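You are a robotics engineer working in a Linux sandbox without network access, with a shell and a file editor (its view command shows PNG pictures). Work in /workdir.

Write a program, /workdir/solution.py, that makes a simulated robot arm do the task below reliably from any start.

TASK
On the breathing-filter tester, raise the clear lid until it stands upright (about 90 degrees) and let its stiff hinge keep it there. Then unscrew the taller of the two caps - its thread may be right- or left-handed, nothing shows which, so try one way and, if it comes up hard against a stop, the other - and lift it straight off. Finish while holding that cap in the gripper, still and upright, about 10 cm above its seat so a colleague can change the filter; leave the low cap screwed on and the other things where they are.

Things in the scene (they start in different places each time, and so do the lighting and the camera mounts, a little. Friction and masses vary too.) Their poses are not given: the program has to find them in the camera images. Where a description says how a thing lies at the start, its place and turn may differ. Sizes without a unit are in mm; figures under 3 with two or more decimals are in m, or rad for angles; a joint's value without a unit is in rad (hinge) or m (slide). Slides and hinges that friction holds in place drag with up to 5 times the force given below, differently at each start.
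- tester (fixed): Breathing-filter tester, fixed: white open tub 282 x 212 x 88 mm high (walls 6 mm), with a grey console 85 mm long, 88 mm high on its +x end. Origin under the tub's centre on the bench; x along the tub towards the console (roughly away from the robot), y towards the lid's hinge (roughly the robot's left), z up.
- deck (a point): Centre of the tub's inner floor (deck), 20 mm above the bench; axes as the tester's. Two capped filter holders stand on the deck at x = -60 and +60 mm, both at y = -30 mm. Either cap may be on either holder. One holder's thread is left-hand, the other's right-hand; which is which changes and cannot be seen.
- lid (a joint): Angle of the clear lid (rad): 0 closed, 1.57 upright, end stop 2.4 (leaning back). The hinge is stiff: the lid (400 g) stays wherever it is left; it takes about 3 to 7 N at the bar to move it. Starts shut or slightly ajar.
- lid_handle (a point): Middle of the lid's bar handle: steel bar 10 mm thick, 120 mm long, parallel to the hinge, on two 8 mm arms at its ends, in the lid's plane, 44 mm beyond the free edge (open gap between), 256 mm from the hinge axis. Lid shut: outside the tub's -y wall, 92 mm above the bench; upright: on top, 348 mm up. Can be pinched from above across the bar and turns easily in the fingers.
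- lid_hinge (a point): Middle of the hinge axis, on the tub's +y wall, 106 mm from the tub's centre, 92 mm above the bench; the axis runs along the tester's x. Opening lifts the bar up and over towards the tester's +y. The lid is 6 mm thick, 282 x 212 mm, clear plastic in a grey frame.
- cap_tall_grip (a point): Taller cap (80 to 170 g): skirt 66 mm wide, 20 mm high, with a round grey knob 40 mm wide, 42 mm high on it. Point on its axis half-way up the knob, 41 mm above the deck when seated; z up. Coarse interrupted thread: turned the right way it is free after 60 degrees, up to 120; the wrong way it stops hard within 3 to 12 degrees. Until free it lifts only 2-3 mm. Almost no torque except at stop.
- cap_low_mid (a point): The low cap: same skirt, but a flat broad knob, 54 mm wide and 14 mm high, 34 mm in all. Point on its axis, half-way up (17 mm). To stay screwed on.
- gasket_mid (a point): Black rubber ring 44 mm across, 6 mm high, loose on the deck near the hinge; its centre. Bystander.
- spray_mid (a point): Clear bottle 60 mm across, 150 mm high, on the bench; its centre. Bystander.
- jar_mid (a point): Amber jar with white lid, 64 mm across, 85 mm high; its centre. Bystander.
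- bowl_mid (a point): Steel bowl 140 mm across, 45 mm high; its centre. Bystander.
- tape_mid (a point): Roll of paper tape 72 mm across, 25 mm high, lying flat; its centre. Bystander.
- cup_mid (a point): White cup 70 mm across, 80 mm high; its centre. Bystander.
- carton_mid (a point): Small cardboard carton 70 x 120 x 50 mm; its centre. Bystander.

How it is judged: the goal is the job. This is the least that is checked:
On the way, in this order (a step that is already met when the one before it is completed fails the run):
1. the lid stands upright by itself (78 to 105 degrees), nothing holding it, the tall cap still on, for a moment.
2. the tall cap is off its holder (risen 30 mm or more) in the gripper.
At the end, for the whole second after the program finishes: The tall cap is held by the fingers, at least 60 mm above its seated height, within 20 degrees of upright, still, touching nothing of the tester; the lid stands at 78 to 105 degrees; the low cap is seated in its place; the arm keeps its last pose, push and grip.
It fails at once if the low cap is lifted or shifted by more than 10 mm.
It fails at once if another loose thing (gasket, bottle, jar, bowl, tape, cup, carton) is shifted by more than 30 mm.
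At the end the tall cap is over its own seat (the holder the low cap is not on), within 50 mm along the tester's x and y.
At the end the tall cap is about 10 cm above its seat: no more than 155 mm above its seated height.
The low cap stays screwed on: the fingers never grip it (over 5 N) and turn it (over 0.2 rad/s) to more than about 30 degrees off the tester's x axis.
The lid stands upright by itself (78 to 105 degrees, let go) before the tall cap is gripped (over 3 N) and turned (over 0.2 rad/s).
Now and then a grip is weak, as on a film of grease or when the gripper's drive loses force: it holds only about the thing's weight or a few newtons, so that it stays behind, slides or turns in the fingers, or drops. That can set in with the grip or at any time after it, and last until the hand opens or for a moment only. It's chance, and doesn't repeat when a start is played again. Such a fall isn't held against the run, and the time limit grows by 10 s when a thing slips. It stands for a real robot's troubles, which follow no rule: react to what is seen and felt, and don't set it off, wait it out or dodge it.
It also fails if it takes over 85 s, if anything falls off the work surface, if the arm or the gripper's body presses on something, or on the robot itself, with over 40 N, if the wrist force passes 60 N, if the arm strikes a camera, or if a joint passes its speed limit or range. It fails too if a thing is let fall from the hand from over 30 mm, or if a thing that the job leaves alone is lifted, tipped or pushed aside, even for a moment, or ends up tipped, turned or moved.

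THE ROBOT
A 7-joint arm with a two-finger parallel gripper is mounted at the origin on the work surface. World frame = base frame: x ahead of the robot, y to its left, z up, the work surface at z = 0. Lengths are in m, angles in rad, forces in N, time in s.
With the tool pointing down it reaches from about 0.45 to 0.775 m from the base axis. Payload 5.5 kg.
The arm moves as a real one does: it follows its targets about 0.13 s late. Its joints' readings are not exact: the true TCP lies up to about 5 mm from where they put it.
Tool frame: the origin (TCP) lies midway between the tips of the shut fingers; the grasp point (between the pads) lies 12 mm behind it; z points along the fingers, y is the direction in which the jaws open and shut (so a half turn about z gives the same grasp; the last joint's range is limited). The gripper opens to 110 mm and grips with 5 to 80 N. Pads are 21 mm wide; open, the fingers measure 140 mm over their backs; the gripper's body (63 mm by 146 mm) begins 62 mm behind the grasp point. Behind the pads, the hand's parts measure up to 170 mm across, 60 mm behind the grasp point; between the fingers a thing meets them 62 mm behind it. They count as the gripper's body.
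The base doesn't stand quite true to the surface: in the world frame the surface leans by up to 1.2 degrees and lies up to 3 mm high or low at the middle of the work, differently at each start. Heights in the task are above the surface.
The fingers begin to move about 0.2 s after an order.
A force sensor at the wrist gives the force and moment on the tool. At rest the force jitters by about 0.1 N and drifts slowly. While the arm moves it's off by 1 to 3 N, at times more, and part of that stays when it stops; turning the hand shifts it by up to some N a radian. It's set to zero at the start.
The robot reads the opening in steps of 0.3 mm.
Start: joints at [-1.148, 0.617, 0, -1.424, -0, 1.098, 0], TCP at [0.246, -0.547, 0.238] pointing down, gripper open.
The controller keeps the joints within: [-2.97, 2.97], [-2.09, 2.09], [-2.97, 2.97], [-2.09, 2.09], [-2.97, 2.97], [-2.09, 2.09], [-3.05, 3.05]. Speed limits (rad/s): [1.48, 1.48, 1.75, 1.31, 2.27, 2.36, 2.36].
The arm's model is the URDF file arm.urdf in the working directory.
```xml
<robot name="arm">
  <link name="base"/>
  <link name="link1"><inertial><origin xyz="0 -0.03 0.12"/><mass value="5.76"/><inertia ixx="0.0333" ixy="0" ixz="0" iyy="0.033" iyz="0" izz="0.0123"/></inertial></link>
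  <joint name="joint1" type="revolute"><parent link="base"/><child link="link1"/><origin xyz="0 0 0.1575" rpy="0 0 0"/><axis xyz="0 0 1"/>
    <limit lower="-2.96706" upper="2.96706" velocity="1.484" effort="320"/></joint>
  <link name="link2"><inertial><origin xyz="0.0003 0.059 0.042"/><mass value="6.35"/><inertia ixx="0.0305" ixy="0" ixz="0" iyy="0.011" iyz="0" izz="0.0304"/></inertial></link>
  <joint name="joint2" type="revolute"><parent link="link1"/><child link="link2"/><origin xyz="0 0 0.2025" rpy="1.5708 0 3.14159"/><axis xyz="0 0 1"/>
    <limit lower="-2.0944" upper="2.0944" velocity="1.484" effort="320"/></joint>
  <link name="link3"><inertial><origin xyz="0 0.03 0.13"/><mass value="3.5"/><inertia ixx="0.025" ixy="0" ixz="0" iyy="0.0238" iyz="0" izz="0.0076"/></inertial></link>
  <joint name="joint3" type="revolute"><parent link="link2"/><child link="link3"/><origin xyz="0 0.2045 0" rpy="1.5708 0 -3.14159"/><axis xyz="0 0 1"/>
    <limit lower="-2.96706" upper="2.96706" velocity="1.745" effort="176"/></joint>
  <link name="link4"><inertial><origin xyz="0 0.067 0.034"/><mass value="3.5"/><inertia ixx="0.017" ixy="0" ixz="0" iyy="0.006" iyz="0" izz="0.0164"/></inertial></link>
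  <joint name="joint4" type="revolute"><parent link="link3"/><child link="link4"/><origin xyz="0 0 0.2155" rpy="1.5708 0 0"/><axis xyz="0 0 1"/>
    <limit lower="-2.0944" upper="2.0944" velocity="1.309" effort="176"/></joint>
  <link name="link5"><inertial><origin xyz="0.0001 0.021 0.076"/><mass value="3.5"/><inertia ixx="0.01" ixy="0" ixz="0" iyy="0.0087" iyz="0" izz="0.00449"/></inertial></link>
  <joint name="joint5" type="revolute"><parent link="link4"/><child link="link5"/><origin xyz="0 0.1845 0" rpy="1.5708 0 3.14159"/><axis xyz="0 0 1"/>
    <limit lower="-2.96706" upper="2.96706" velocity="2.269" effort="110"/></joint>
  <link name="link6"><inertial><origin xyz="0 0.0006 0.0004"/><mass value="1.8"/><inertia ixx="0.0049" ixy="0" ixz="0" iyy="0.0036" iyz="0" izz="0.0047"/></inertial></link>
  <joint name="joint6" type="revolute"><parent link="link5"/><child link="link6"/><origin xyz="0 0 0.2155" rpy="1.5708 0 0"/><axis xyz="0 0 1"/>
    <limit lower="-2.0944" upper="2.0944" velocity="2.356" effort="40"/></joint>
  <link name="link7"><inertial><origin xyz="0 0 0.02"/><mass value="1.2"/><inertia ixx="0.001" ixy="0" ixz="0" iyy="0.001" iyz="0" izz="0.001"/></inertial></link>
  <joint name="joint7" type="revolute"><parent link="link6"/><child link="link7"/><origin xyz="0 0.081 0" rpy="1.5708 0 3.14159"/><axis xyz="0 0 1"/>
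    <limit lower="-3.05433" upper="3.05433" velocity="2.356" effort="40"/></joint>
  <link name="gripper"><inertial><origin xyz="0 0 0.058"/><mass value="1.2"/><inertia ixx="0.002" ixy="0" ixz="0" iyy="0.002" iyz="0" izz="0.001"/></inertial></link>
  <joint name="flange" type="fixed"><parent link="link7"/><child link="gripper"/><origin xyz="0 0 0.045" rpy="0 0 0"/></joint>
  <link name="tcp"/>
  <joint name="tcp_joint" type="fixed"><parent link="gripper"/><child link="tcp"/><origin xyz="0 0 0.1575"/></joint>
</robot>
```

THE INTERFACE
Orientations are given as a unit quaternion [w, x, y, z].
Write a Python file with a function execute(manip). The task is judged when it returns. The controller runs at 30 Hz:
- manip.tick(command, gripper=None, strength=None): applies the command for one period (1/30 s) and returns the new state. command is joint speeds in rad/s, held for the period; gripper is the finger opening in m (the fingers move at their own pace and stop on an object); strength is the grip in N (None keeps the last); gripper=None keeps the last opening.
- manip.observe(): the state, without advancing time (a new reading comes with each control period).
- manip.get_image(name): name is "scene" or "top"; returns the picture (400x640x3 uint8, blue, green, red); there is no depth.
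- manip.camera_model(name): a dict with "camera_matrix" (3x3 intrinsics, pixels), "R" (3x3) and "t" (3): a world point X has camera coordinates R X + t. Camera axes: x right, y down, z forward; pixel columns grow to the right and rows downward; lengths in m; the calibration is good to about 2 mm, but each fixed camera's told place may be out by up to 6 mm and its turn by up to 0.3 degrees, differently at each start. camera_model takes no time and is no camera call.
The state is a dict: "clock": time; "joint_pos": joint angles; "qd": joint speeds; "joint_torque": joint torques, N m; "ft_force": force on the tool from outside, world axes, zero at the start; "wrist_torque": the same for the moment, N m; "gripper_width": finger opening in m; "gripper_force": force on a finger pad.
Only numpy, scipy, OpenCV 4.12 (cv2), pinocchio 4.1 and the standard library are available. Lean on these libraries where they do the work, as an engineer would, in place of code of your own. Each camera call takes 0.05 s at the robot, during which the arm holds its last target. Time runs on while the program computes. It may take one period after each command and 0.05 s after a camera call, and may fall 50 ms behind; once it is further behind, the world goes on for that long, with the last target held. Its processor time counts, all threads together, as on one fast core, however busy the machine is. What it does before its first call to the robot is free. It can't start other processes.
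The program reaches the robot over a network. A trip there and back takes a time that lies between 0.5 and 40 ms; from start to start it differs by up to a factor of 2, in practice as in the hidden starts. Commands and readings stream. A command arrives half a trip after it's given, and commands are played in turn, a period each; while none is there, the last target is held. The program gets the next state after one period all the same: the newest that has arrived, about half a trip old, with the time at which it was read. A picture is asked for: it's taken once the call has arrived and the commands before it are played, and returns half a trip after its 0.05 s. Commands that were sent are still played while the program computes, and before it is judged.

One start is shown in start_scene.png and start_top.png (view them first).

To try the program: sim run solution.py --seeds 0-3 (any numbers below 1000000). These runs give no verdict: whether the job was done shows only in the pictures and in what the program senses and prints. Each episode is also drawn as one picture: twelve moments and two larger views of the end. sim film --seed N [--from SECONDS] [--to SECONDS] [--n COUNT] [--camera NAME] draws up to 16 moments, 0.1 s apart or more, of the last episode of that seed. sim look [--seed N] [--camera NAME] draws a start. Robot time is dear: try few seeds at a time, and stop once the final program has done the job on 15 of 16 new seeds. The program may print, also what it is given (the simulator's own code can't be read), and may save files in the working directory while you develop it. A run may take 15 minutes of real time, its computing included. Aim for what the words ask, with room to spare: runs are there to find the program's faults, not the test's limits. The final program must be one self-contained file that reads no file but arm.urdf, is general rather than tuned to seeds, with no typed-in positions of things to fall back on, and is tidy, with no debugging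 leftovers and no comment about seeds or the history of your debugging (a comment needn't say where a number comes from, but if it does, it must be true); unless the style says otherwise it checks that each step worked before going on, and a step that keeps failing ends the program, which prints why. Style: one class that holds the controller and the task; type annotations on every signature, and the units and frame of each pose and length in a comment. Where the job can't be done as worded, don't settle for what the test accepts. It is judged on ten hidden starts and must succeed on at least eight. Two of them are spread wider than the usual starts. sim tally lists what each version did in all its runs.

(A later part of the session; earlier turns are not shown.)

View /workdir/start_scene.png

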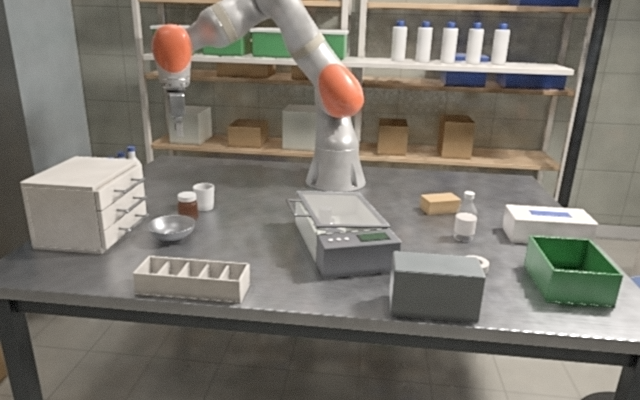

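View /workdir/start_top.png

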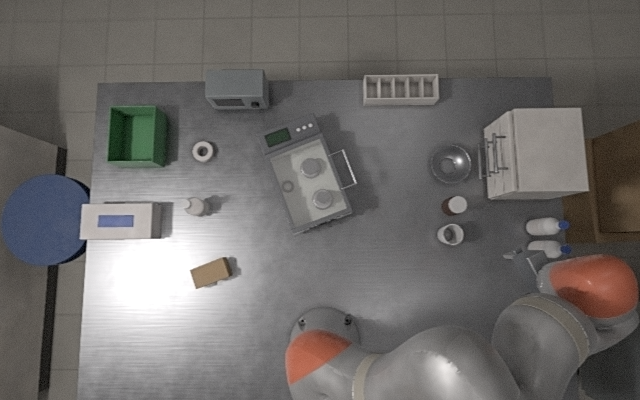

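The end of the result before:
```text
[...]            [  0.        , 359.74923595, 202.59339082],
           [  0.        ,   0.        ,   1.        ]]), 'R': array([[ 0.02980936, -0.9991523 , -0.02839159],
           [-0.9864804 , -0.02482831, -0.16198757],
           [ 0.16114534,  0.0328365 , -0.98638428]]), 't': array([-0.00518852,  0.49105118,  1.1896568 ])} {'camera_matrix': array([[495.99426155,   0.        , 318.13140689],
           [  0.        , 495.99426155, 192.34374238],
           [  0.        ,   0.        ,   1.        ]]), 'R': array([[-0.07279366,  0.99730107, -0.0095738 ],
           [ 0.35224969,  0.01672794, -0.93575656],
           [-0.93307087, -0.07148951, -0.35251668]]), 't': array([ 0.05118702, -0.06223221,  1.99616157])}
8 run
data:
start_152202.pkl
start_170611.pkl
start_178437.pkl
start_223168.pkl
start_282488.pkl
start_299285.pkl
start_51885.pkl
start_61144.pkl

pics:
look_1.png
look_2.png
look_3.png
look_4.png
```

```bash
cd /workdir/data; i=0; for n in 152202 282488 178437 223168 61144 170611 299285 51885; do mv start_$n.pkl s$i.pkl; i=$((i+1)); done; cd ..; cat > dev/v.py <<'E'
import pickle,cv2,numpy as np
T=[];S=[];F=[]
for i in range(8):
    d=pickle.load(open(f'data/s{i}.pkl','rb'))
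    t=np.mean(d['top'],0).astype(np.uint8);s=np.mean(d['scene'],0).astype(np.uint8)
    print(np.std(np.array(d['top'],float),0).mean(),np.std(np.array(d['scene'],float),0).mean())
    F.append(t)
    T.append(cv2.resize(t[80:260,230:410],None,fx=2.75,fy=2.75,interpolation=cv2.INTER_CUBIC))
    S.append(cv2.resize(s[150:310,240:420],None,fx=2.75,fy=2.75,interpolation=cv2.INTER_CUBIC))
g=lambda L,c:np.vstack([np.hstack(L[i:i+c]) for i in range(0,len(L),c)])
cv2.imwrite('pics/t.png',g(T,4));cv2.imwrite('pics/s.png',g(S,4));cv2.imwrite('pics/f.png',g(F[:6],3))
E
python3 dev/v.py
```

View /workdir/pics/t.png

View /workdir/pics/s.png

View /workdir/pics/f.png

```text
2.1124996784865218 1.519007949103607
1.928889303641025 1.5832012526283974
2.1855464685923303 1.5247520239062635
2.076556143285965 1.5174214531762535
2.003763957054573 1.6327246164438687
2.0976013177741666 1.491521261222519
2.0688889597566424 1.654234189707661
1.9356299343298966 1.5176389145839755
```

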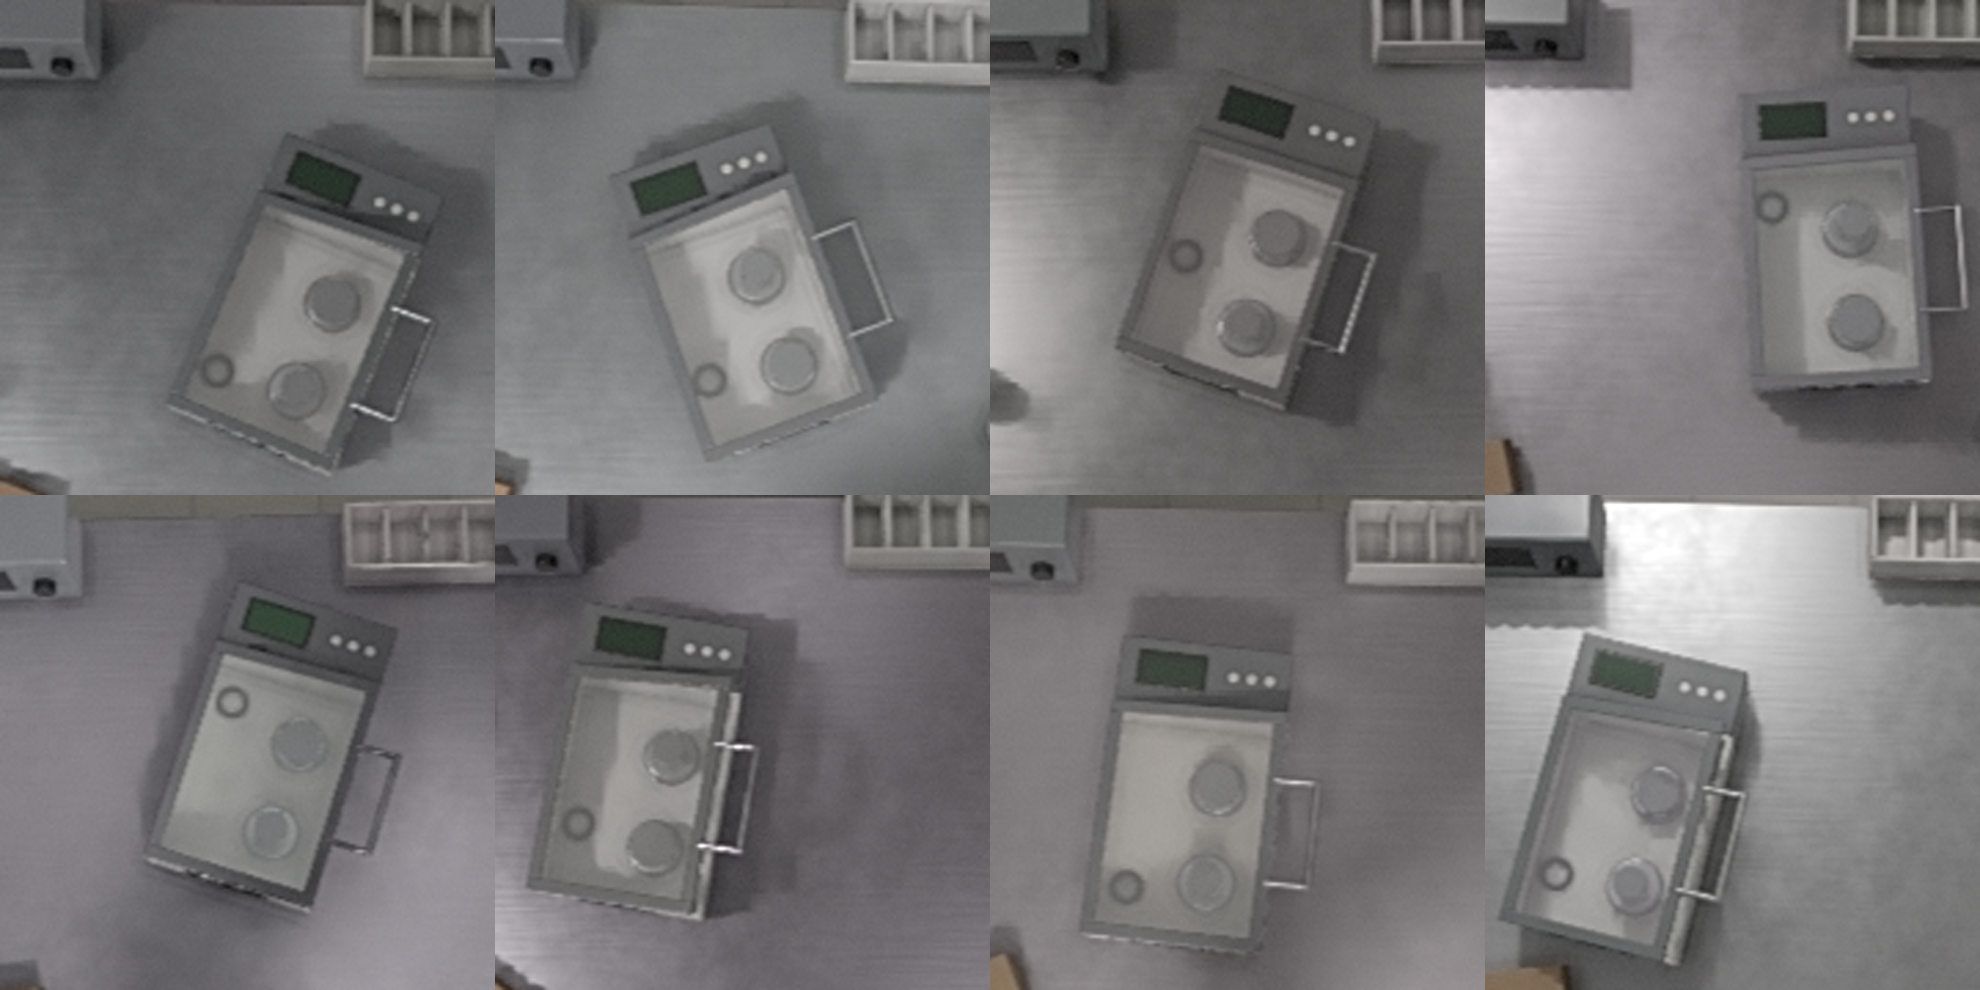

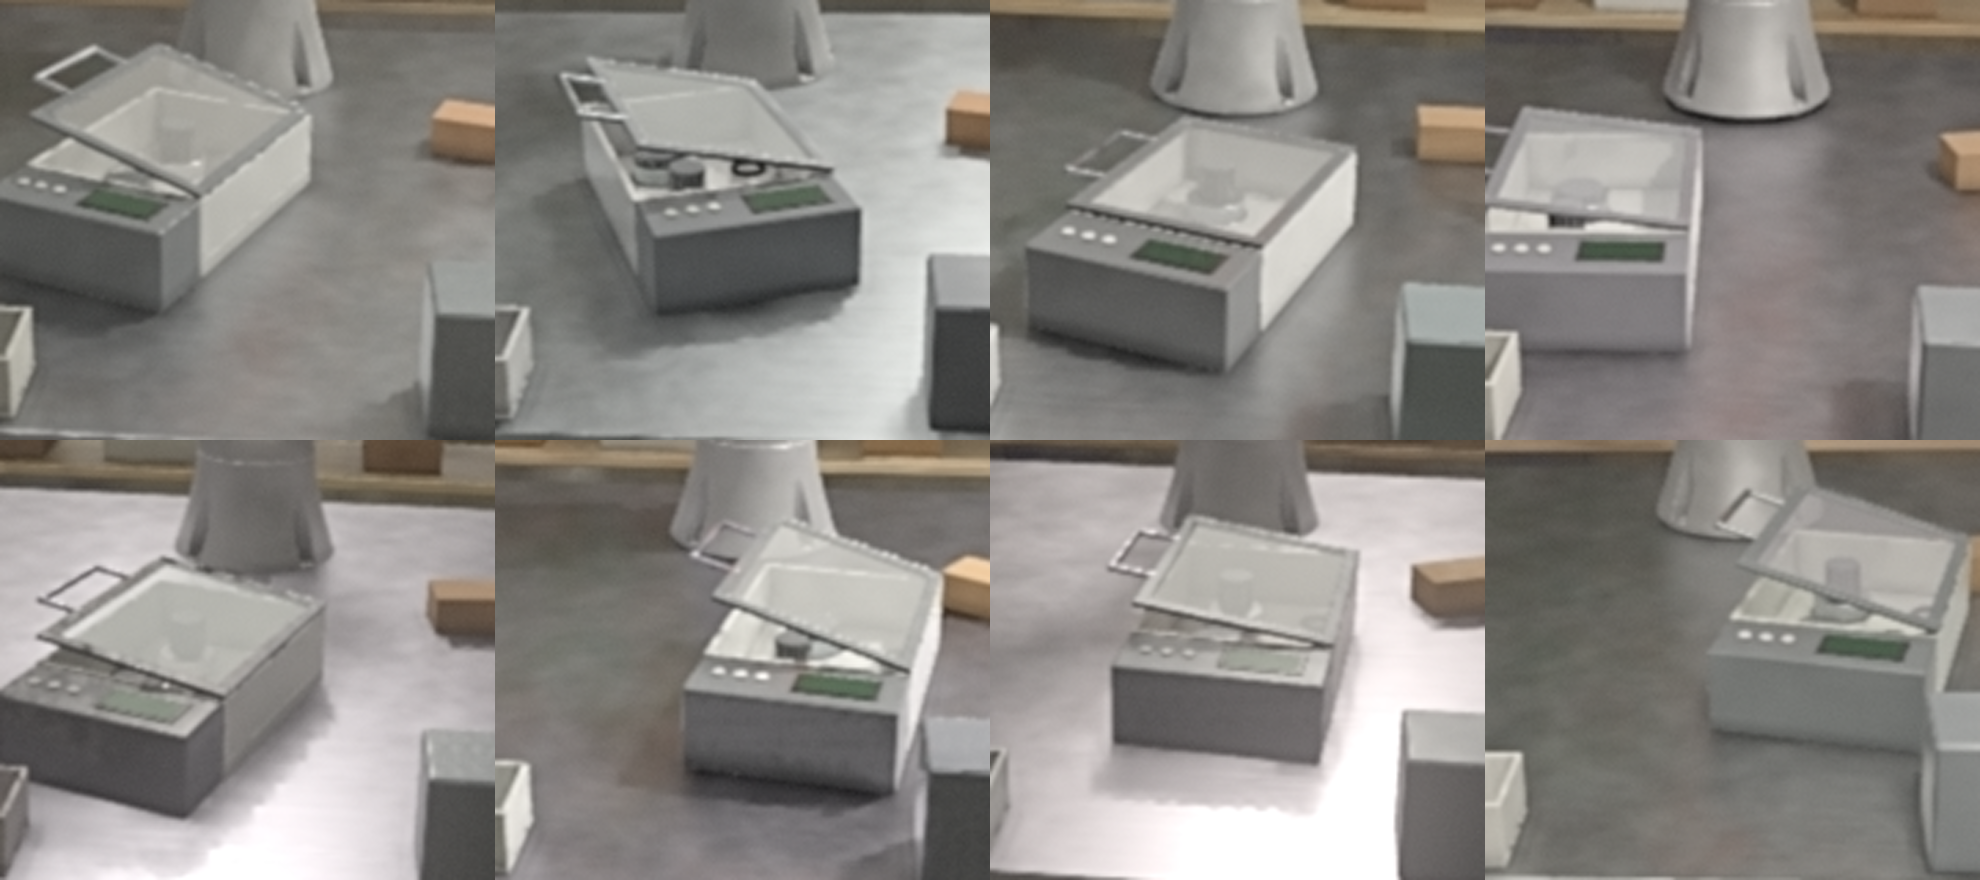

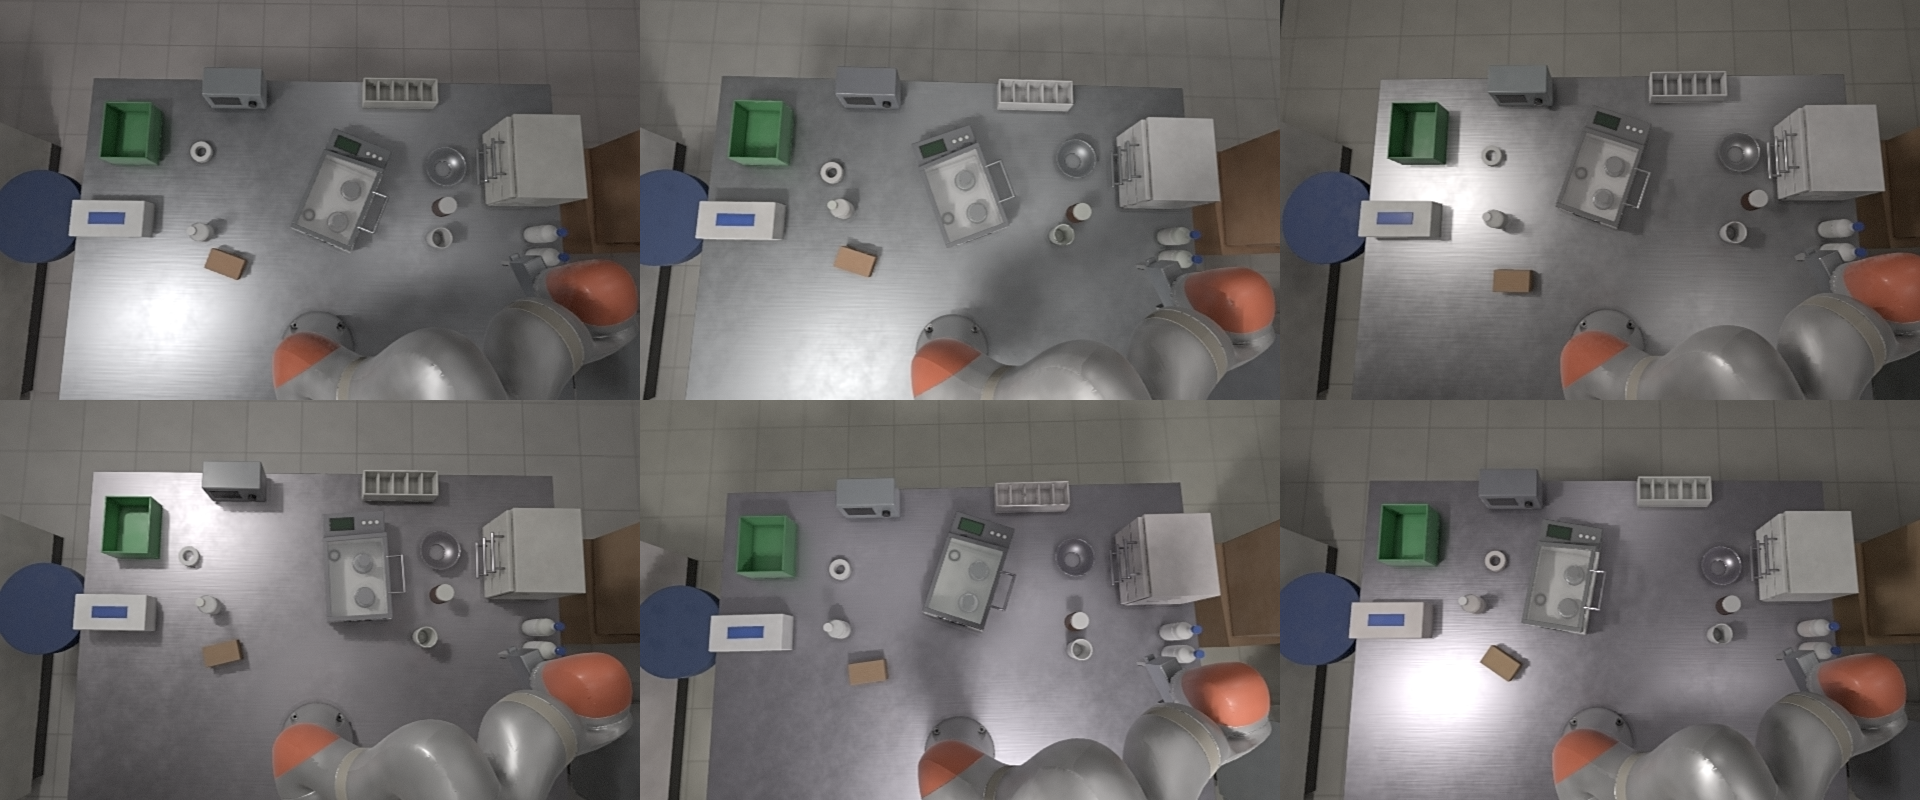

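```bash
cd /workdir; cat > dev/rect.py <<'E'
import pickle,cv2,numpy as np
def proj(m,X):
    c=X@m['R'].T+m['t'];u=c@m['camera_matrix'].T;return u[...,:2]/u[...,2:]
def back(m,uv,z):
    o=-m['R'].T@m['t'];d=m['R'].T@np.linalg.solve(m['camera_matrix'],[*uv,1]);return o+d*(z-o[2])/d[2]
# hand-picked cap centres (far, near) in the montage
pk={2:((1277-990,238),(1246-990,328)),3:((1850-1485,229),(1856-1485,323)),6:((1217-990,787-495),(1205-990,883-495)),1:((755-495,276),(790-495,365))}
out=[]
for i,(a,b) in pk.items():
    d=pickle.load(open(f'data/s{i}.pkl','rb'));m=d['top_m']
    print(-m['R'].T@m['t'],-d['scene_m']['R'].T@d['scene_m']['t'])
    A,B=[back(m,((p[0]+.5)/2.75-.5+230,(p[1]+.5)/2.75-.5+80),.04) for p in (a,b)]
    ex=(A-B)/np.linalg.norm(A-B);ey=np.cross([0,0,1],ex);o=(A+B)/2+.03*ey;o[2]=.09
    print(i,o,np.linalg.norm(A-B))
    X,Y=np.meshgrid(np.arange(-.18,.26,.0005),np.arange(.14,-.18,-.0005))
    uv=proj(m,o+X[...,None]*ex+Y[...,None]*ey).astype(np.float32)
    im=cv2.remap(np.clip(np.mean(d['top'],0)*1.4,0,255).astype(np.uint8),uv[...,0],uv[...,1],cv2.INTER_CUBIC)
    for x in range(-160,260,20):
        cv2.putText(im,str(x//10),((x+180)*2-8,12),0,.35,(0,255,255))
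        for y in range(-160,140,20):
            cv2.circle(im,((x+180)*2,(140-y)*2),1,(0,0,255),-1);cv2.putText(im,str(y//10),(0,(140-y)*2),0,.35,(0,255,255))
    out.append(im)
cv2.imwrite('pics/r.png',np.vstack([np.hstack(out[:2]),np.hstack(out[2:])]))
E
python3 dev/rect.py
```

View /workdir/pics/r.png

```text
[ 0.31316398 -0.0368491   1.24467238] [1.88925616 0.11380423 0.65504362]
2 [0.55819247 0.02372164 0.09      ] 0.11953911867058688
[ 0.32112637 -0.03042965  1.27373485] [1.895407   0.11882873 0.67631343]
3 [ 0.54230544 -0.12890977  0.09      ] 0.1205409956581529
[ 0.33313472 -0.01128957  1.24767152] [1.9303728  0.12230977 0.64159468]
6 [0.5035885  0.04990261 0.09      ] 0.1202831217247347
[0.34037295 0.01045742 1.24719861] [1.91383306 0.11806842 0.63087563]
1 [ 0.50138119 -0.02104213  0.09      ] 0.11871429640990477
```

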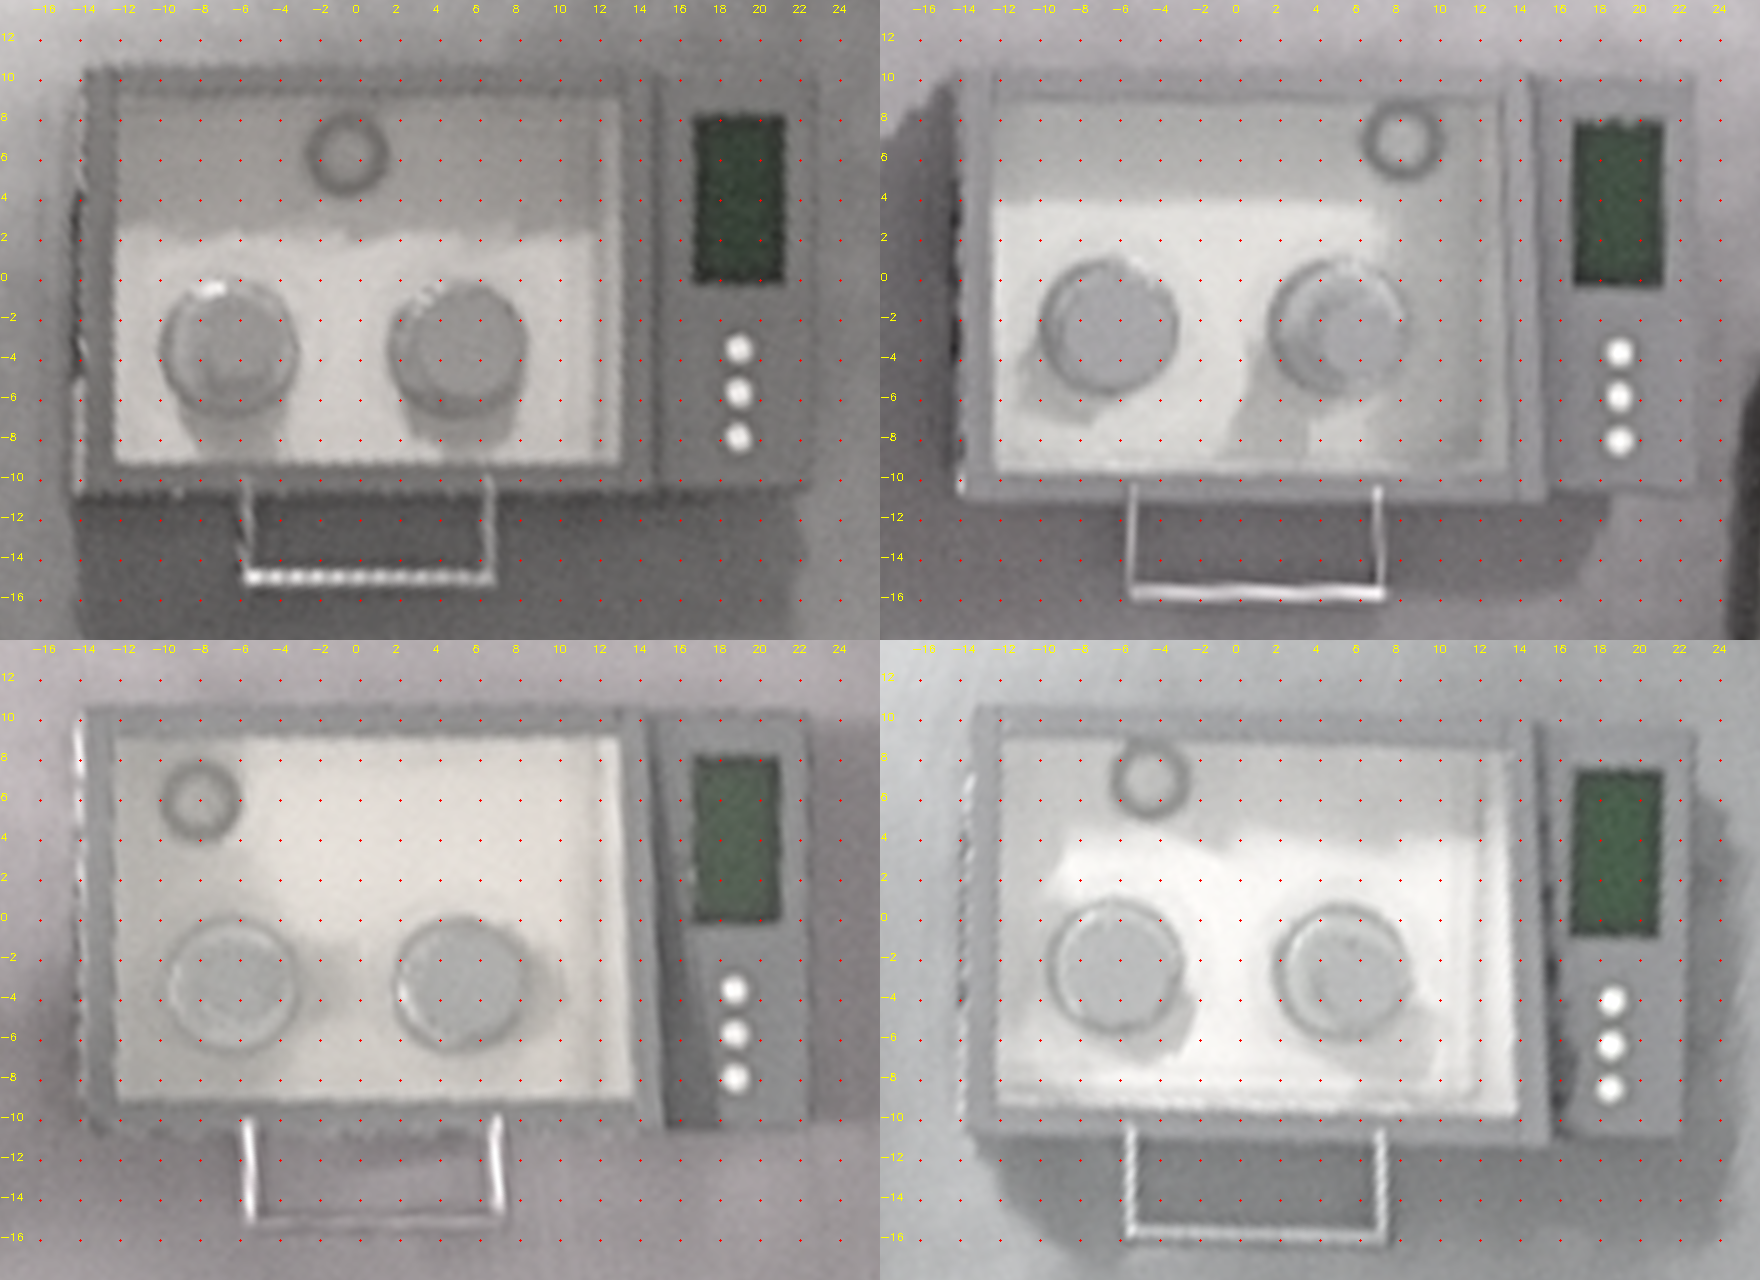

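```bash
cd /workdir; cat > dev/vis.py <<'E'
from __future__ import annotations
import cv2, numpy as np
from scipy.ndimage import map_coordinates
from scipy.optimize import least_squares
from scipy.spatial.transform import Rotation
Array=np.ndarray
TUB_X,TUB_Y,TUB_Z,WALL=0.141,0.106,0.088,0.006
CONSOLE_END=0.226
DISPLAY=(0.1615,0.2055,-0.002,0.082)
BUTTONS=[(0.1835,-0.035),(0.1835,-0.057),(0.1835,-0.079)]
BUTTON_RADIUS=0.007
HINGE=np.array([0,.106,.092]); LID_LENGTH=.212; LID_FRAME=.014; BAR_ARM=.256; BAR_HALF=.06
DECK_Z=.02; SEATS=np.array([[-.06,-.03,DECK_Z],[.06,-.03,DECK_Z]]); SKIRT_R=.033; SKIRT_H=.02

def apply(T,p): return p@T[:3,:3].T+T[:3,3]
def make_pose(p,R):
    T=np.eye(4);T[:3,:3]=R;T[:3,3]=p;return T
def rot(ax,a): return Rotation.from_euler(ax,a).as_matrix()
def project(m,X):
    u=(X@m['R'].T+m['t'])@m['camera_matrix'].T;return u[...,:2]/u[...,2:]
def sample(im,uv):
    f=uv.reshape(-1,uv.shape[-2],2).astype(np.float32)
    return cv2.remap(im,f,None,cv2.INTER_CUBIC,borderMode=cv2.BORDER_REPLICATE).reshape(*uv.shape[:-1],-1)
def polyline(c,step=.008):
    out=[]
    c=np.array(c,float)
    for a,b in zip(c[:-1],c[1:]):
        L=np.linalg.norm(b-a);n=max(int(L/step),1);s=(np.arange(n)[:,None]+.5)/n
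        out.append(np.hstack([a+s*(b-a),np.tile((b-a)/L,(n,1))]))
    return np.vstack(out)
def rectangle(x0,x1,y0,y1,z,step=.008): return polyline([(x0,y0,z),(x1,y0,z),(x1,y1,z),(x0,y1,z),(x0,y0,z)],step)
def circle(c,r,n=24):
    a=np.arange(n)*2*np.pi/n
    return np.hstack([np.array(c)+r*np.c_[np.cos(a),np.sin(a),0*a],np.c_[-np.sin(a),np.cos(a),0*a]])
def body_edges(eye):
    e=[rectangle(*DISPLAY,TUB_Z+.001,.004),polyline([(TUB_X+.01,-TUB_Y,TUB_Z),(CONSOLE_END,-TUB_Y,TUB_Z),(CONSOLE_END,TUB_Y,TUB_Z),(TUB_X+.01,TUB_Y,TUB_Z)])]
    if eye[2]>np.hypot(*eye[:2]):
        e+=[circle((*b,TUB_Z+.003),BUTTON_RADIUS,10) for b in BUTTONS]
    else:
        e.append(polyline([(CONSOLE_END,-TUB_Y,TUB_Z),(CONSOLE_END,-TUB_Y,0),(CONSOLE_END,TUB_Y,0),(CONSOLE_END,TUB_Y,TUB_Z)]))
        if abs(eye[1])>2*TUB_Y:
            y=np.sign(eye[1])*TUB_Y
            e+=[polyline([(CONSOLE_END,y,0),(-TUB_X,y,0),(-TUB_X,y,TUB_Z)]),polyline([(TUB_X,y,0),(TUB_X,y,TUB_Z)])]
    return np.vstack(e)
LID=np.vstack([rectangle(-TUB_X,TUB_X,-LID_LENGTH,0,.002),rectangle(-TUB_X+LID_FRAME,TUB_X-LID_FRAME,-LID_LENGTH+LID_FRAME,-LID_FRAME,.002)]+
  [polyline([(-BAR_HALF-d,-LID_LENGTH-.005,0),(-BAR_HALF-d,-BAR_ARM-d,0),(BAR_HALF+d,-BAR_ARM-d,0),(BAR_HALF+d,-LID_LENGTH-.005,0)]) for d in (-.0045,.0045)])
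def move_edges(T,e): return np.hstack([apply(T,e[:,:3]),e[:,3:]@T[:3,:3].T])
def lid_edges(a): return move_edges(make_pose(HINGE,rot('x',-a)),LID)
def edge_pixels(m,e):
    uv=project(m,e[:,:3]);t=project(m,e[:,:3]+1e-3*e[:,3:])-uv
    t/=np.linalg.norm(t,axis=1,keepdims=True)+1e-12
    return uv,t[:,::-1]*[1,-1]
def contrast(im,uv,n):
    return np.linalg.norm(sample(im,uv+.7*n)-sample(im,uv-.7*n),axis=-1)
def support(v,e,shift=0):
    uv,n=edge_pixels(v,e);c=contrast(v['image'],uv+shift,n);return np.mean(c/(c+.15),axis=-1)
def prep(ims): return np.log(np.mean(ims,0,dtype=np.float32)+10)
def coarse(v):
    s=.004
    def px(x,y): return int(round((x+TUB_X)*1e3)),int(round((y+TUB_Y)*1e3))
    t=np.full((212,368,3),110,np.float32)
    cv2.rectangle(t,px(-TUB_X+LID_FRAME,-TUB_Y+LID_FRAME),px(TUB_X-LID_FRAME,TUB_Y-LID_FRAME),(160,)*3,-1)
    for c in SEATS: cv2.circle(t,px(c[0]-.01,c[1]),33,(125,)*3,-1)
    cv2.rectangle(t,px(DISPLAY[0],DISPLAY[2]),px(DISPLAY[1],DISPLAY[3]),(55,72,55),-1)
    for b in BUTTONS: cv2.circle(t,px(*b),7,(200,)*3,-1)
    t=np.log(cv2.resize(t,None,fx=.25,fy=.25,interpolation=cv2.INTER_AREA))
    k=74
    g=np.arange(-.5,.5,s);X,Y=np.meshgrid(g,g);G=np.dstack([X,Y,0*X+TUB_Z])
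    best=[]
    for yaw in np.radians(np.arange(-60,61,3)):
        T=make_pose([.6,0,0],rot('z',yaw))
        im=sample(v['image'],project(v,apply(T,G)))
        a=cv2.matchTemplate(im[:,k:],t[:,k:],cv2.TM_CCOEFF_NORMED)
        b=cv2.matchTemplate(im,t,cv2.TM_CCOEFF_NORMED)
        _,sc,_,(c,r)=cv2.minMaxLoc((a+b)/2)
        best.append((sc,*apply(T,np.array([g[c]+TUB_X-s/2,g[r]+TUB_Y-s/2,0]))[:2],yaw))
    return max(best)
def pose_of(p): return make_pose(p[:3],rot('xyz',p[3:6]))
def eye_in(T,v): return apply(np.linalg.inv(T),-v['R'].T@v['t'])
def fit(views):
    sc,x,y,yaw=coarse(views[0])
    p=np.array([x,y,0,0,0,yaw,0,0,0,0,0.]);T=pose_of(p)
    bodies=[body_edges(eye_in(T,v)) for v in views]
    g=np.arange(-7,7.1,1.);S=np.stack(np.meshgrid(g,g),-1).reshape(-1,1,2)
    p[9:11]=S[np.argmax(support(views[1],move_edges(T,bodies[1]),S)),0]
    A=np.arange(0,2.4,.015)
    s=[sum(support(v,move_edges(T,lid_edges(a)),p[7+2*i:9+2*i]) for i,v in enumerate(views)) for a in A]
    p[6]=A[np.argmax(s)]
    p0=p.copy()
    def pix(p,i):
        uv,n=edge_pixels(views[i],move_edges(pose_of(p),np.vstack([bodies[i],lid_edges(p[6])])));return uv+p[7+2*i:9+2*i],n
    prior=np.array([np.inf,np.inf,.002,.01,.01,np.inf,np.inf,1.4,1.4,1.9,1.9])
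    for reach in (2.5,2,1.5,1.2):
        d=np.linspace(-reach,reach,25);obs=[]
        for i,v in enumerate(views):
            uv,n=pix(p,i)
            c=contrast(v['image'],uv[:,None]+d[:,None]*n[:,None],n[:,None])
            j=c.argmax(1);w=c.max(1);w=w/(w+.15)*((j>0)&(j<len(d)-1))
            obs.append((uv+d[j,None]*n,n,w))
        def res(p):
            r=[w*np.arctan(np.sum((pix(p,i)[0]-t)*n,1)/.7) for i,(t,n,w) in enumerate(obs)]
            return np.concatenate(r+[p/prior])
        o=least_squares(res,p,x_scale=[.003]*3+[.01]*4+[1]*4,max_nfev=10);p=o.x
    return p,p0,sc,[pix(p,i)[0] for i in (0,1)],(max(s),np.median(s))
if __name__=='__main__':
    import pickle,time
    np.set_printoptions(precision=4,suppress=True,linewidth=200)
    O=[[],[]]
    for i in range(8):
        d=pickle.load(open(f'data/s{i}.pkl','rb'))
        views=[dict(d[n+'_m'],image=prep(d[n])) for n in ('top','scene')]
        t=time.process_time();p,p0,sc,uv,s=fit(views);print(i,round(time.process_time()-t,2),round(sc,2),p,(p-p0)[[0,1,5,6]],np.array(s))
        for k,n in enumerate(('top','scene')):
            c=((uv[k].max(0)+uv[k].min(0))/2).astype(int)-80
            im=cv2.resize(np.mean(d[n],0).astype(np.uint8)[c[1]:c[1]+160,c[0]:c[0]+160],None,fx=3,fy=3,interpolation=cv2.INTER_CUBIC)
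            ex=project(views[k],apply(pose_of(p),np.vstack([circle(s+[0,0,.02],.033)[:,:3] for s in SEATS])))+p[7+2*k:9+2*k]
            for q in np.vstack([uv[k],ex]):
                x,y=np.round((q-c+.5)*3-.5).astype(int);im[y,x]=(0,0,255);im[y,x+1]=(0,255,255)
            O[k].append(im)
    g=lambda L,c:np.vstack([np.hstack(L[i:i+c]) for i in range(0,len(L),c)])
    cv2.imwrite('pics/t.png',g(O[0],4));cv2.imwrite('pics/s.png',g(O[1],4))
E
python3 dev/vis.py
```

View /workdir/pics/t.png

View /workdir/pics/s.png

```text
0 1.22 0.88 [ 0.4886 -0.0602  0.0015  0.0027  0.0087 -0.3905  0.2569 -0.1808 -0.8252  0.3055 -1.5982] [-0.0037  0.0055 -0.024   0.0169] [1.0402 0.5906]
1 1.33 0.89 [ 0.4974 -0.0271 -0.0042 -0.002   0.0102  0.3582  0.2547 -1.5754 -2.4986 -1.0788  3.5663] [-0.0078 -0.0035 -0.0083 -0.0153] [1.0338 0.5514]
2 1.29 0.92 [ 0.559   0.0226  0.0009  0.0108  0.0116 -0.3298  0.014  -0.4939 -0.7373  1.4611 -0.9412] [-0.0045  0.0023 -0.0157  0.014 ] [1.1105 0.6074]
3 1.33 0.89 [ 0.5451 -0.1331 -0.0005  0.0036 -0.0062  0.0866  1.5454  0.1907 -1.1226  0.8488  1.1789] [-0.0041  0.0049 -0.0181 -0.0146] [0.8929 0.5801]
4 1.19 0.85 [ 0.5604 -0.0315 -0.0025 -0.0013  0.0153 -0.339   0.1101  0.2404 -3.4694 -0.8305 -2.8742] [-0.0146 -0.0025  0.0276 -0.0099] [1.019  0.5384]
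5 1.22 0.85 [ 0.5281  0.1167 -0.0001  0.0151  0.0126 -0.1788  0.2857 -0.6648 -0.2179 -0.4956 -1.4033] [-0.0036  0.0046 -0.0217 -0.0143] [0.9734 0.5378]
6 1.22 0.89 [ 0.5013  0.0479 -0.0002  0.0051  0.0212 -0.1011  0.1242 -0.8306 -1.0566 -1.2151 -1.4667] [-0.0064 -0.002   0.0037  0.0192] [1.0601 0.5022]
7 1.31 0.74 [ 0.4857  0.1528  0.0008  0.0161  0.0048 -0.2206  0.2628 -0.336  -0.3382  2.4404 -2.1497] [-0.0021  0.0022 -0.0112 -0.0072] [1.1358 0.6183]
```

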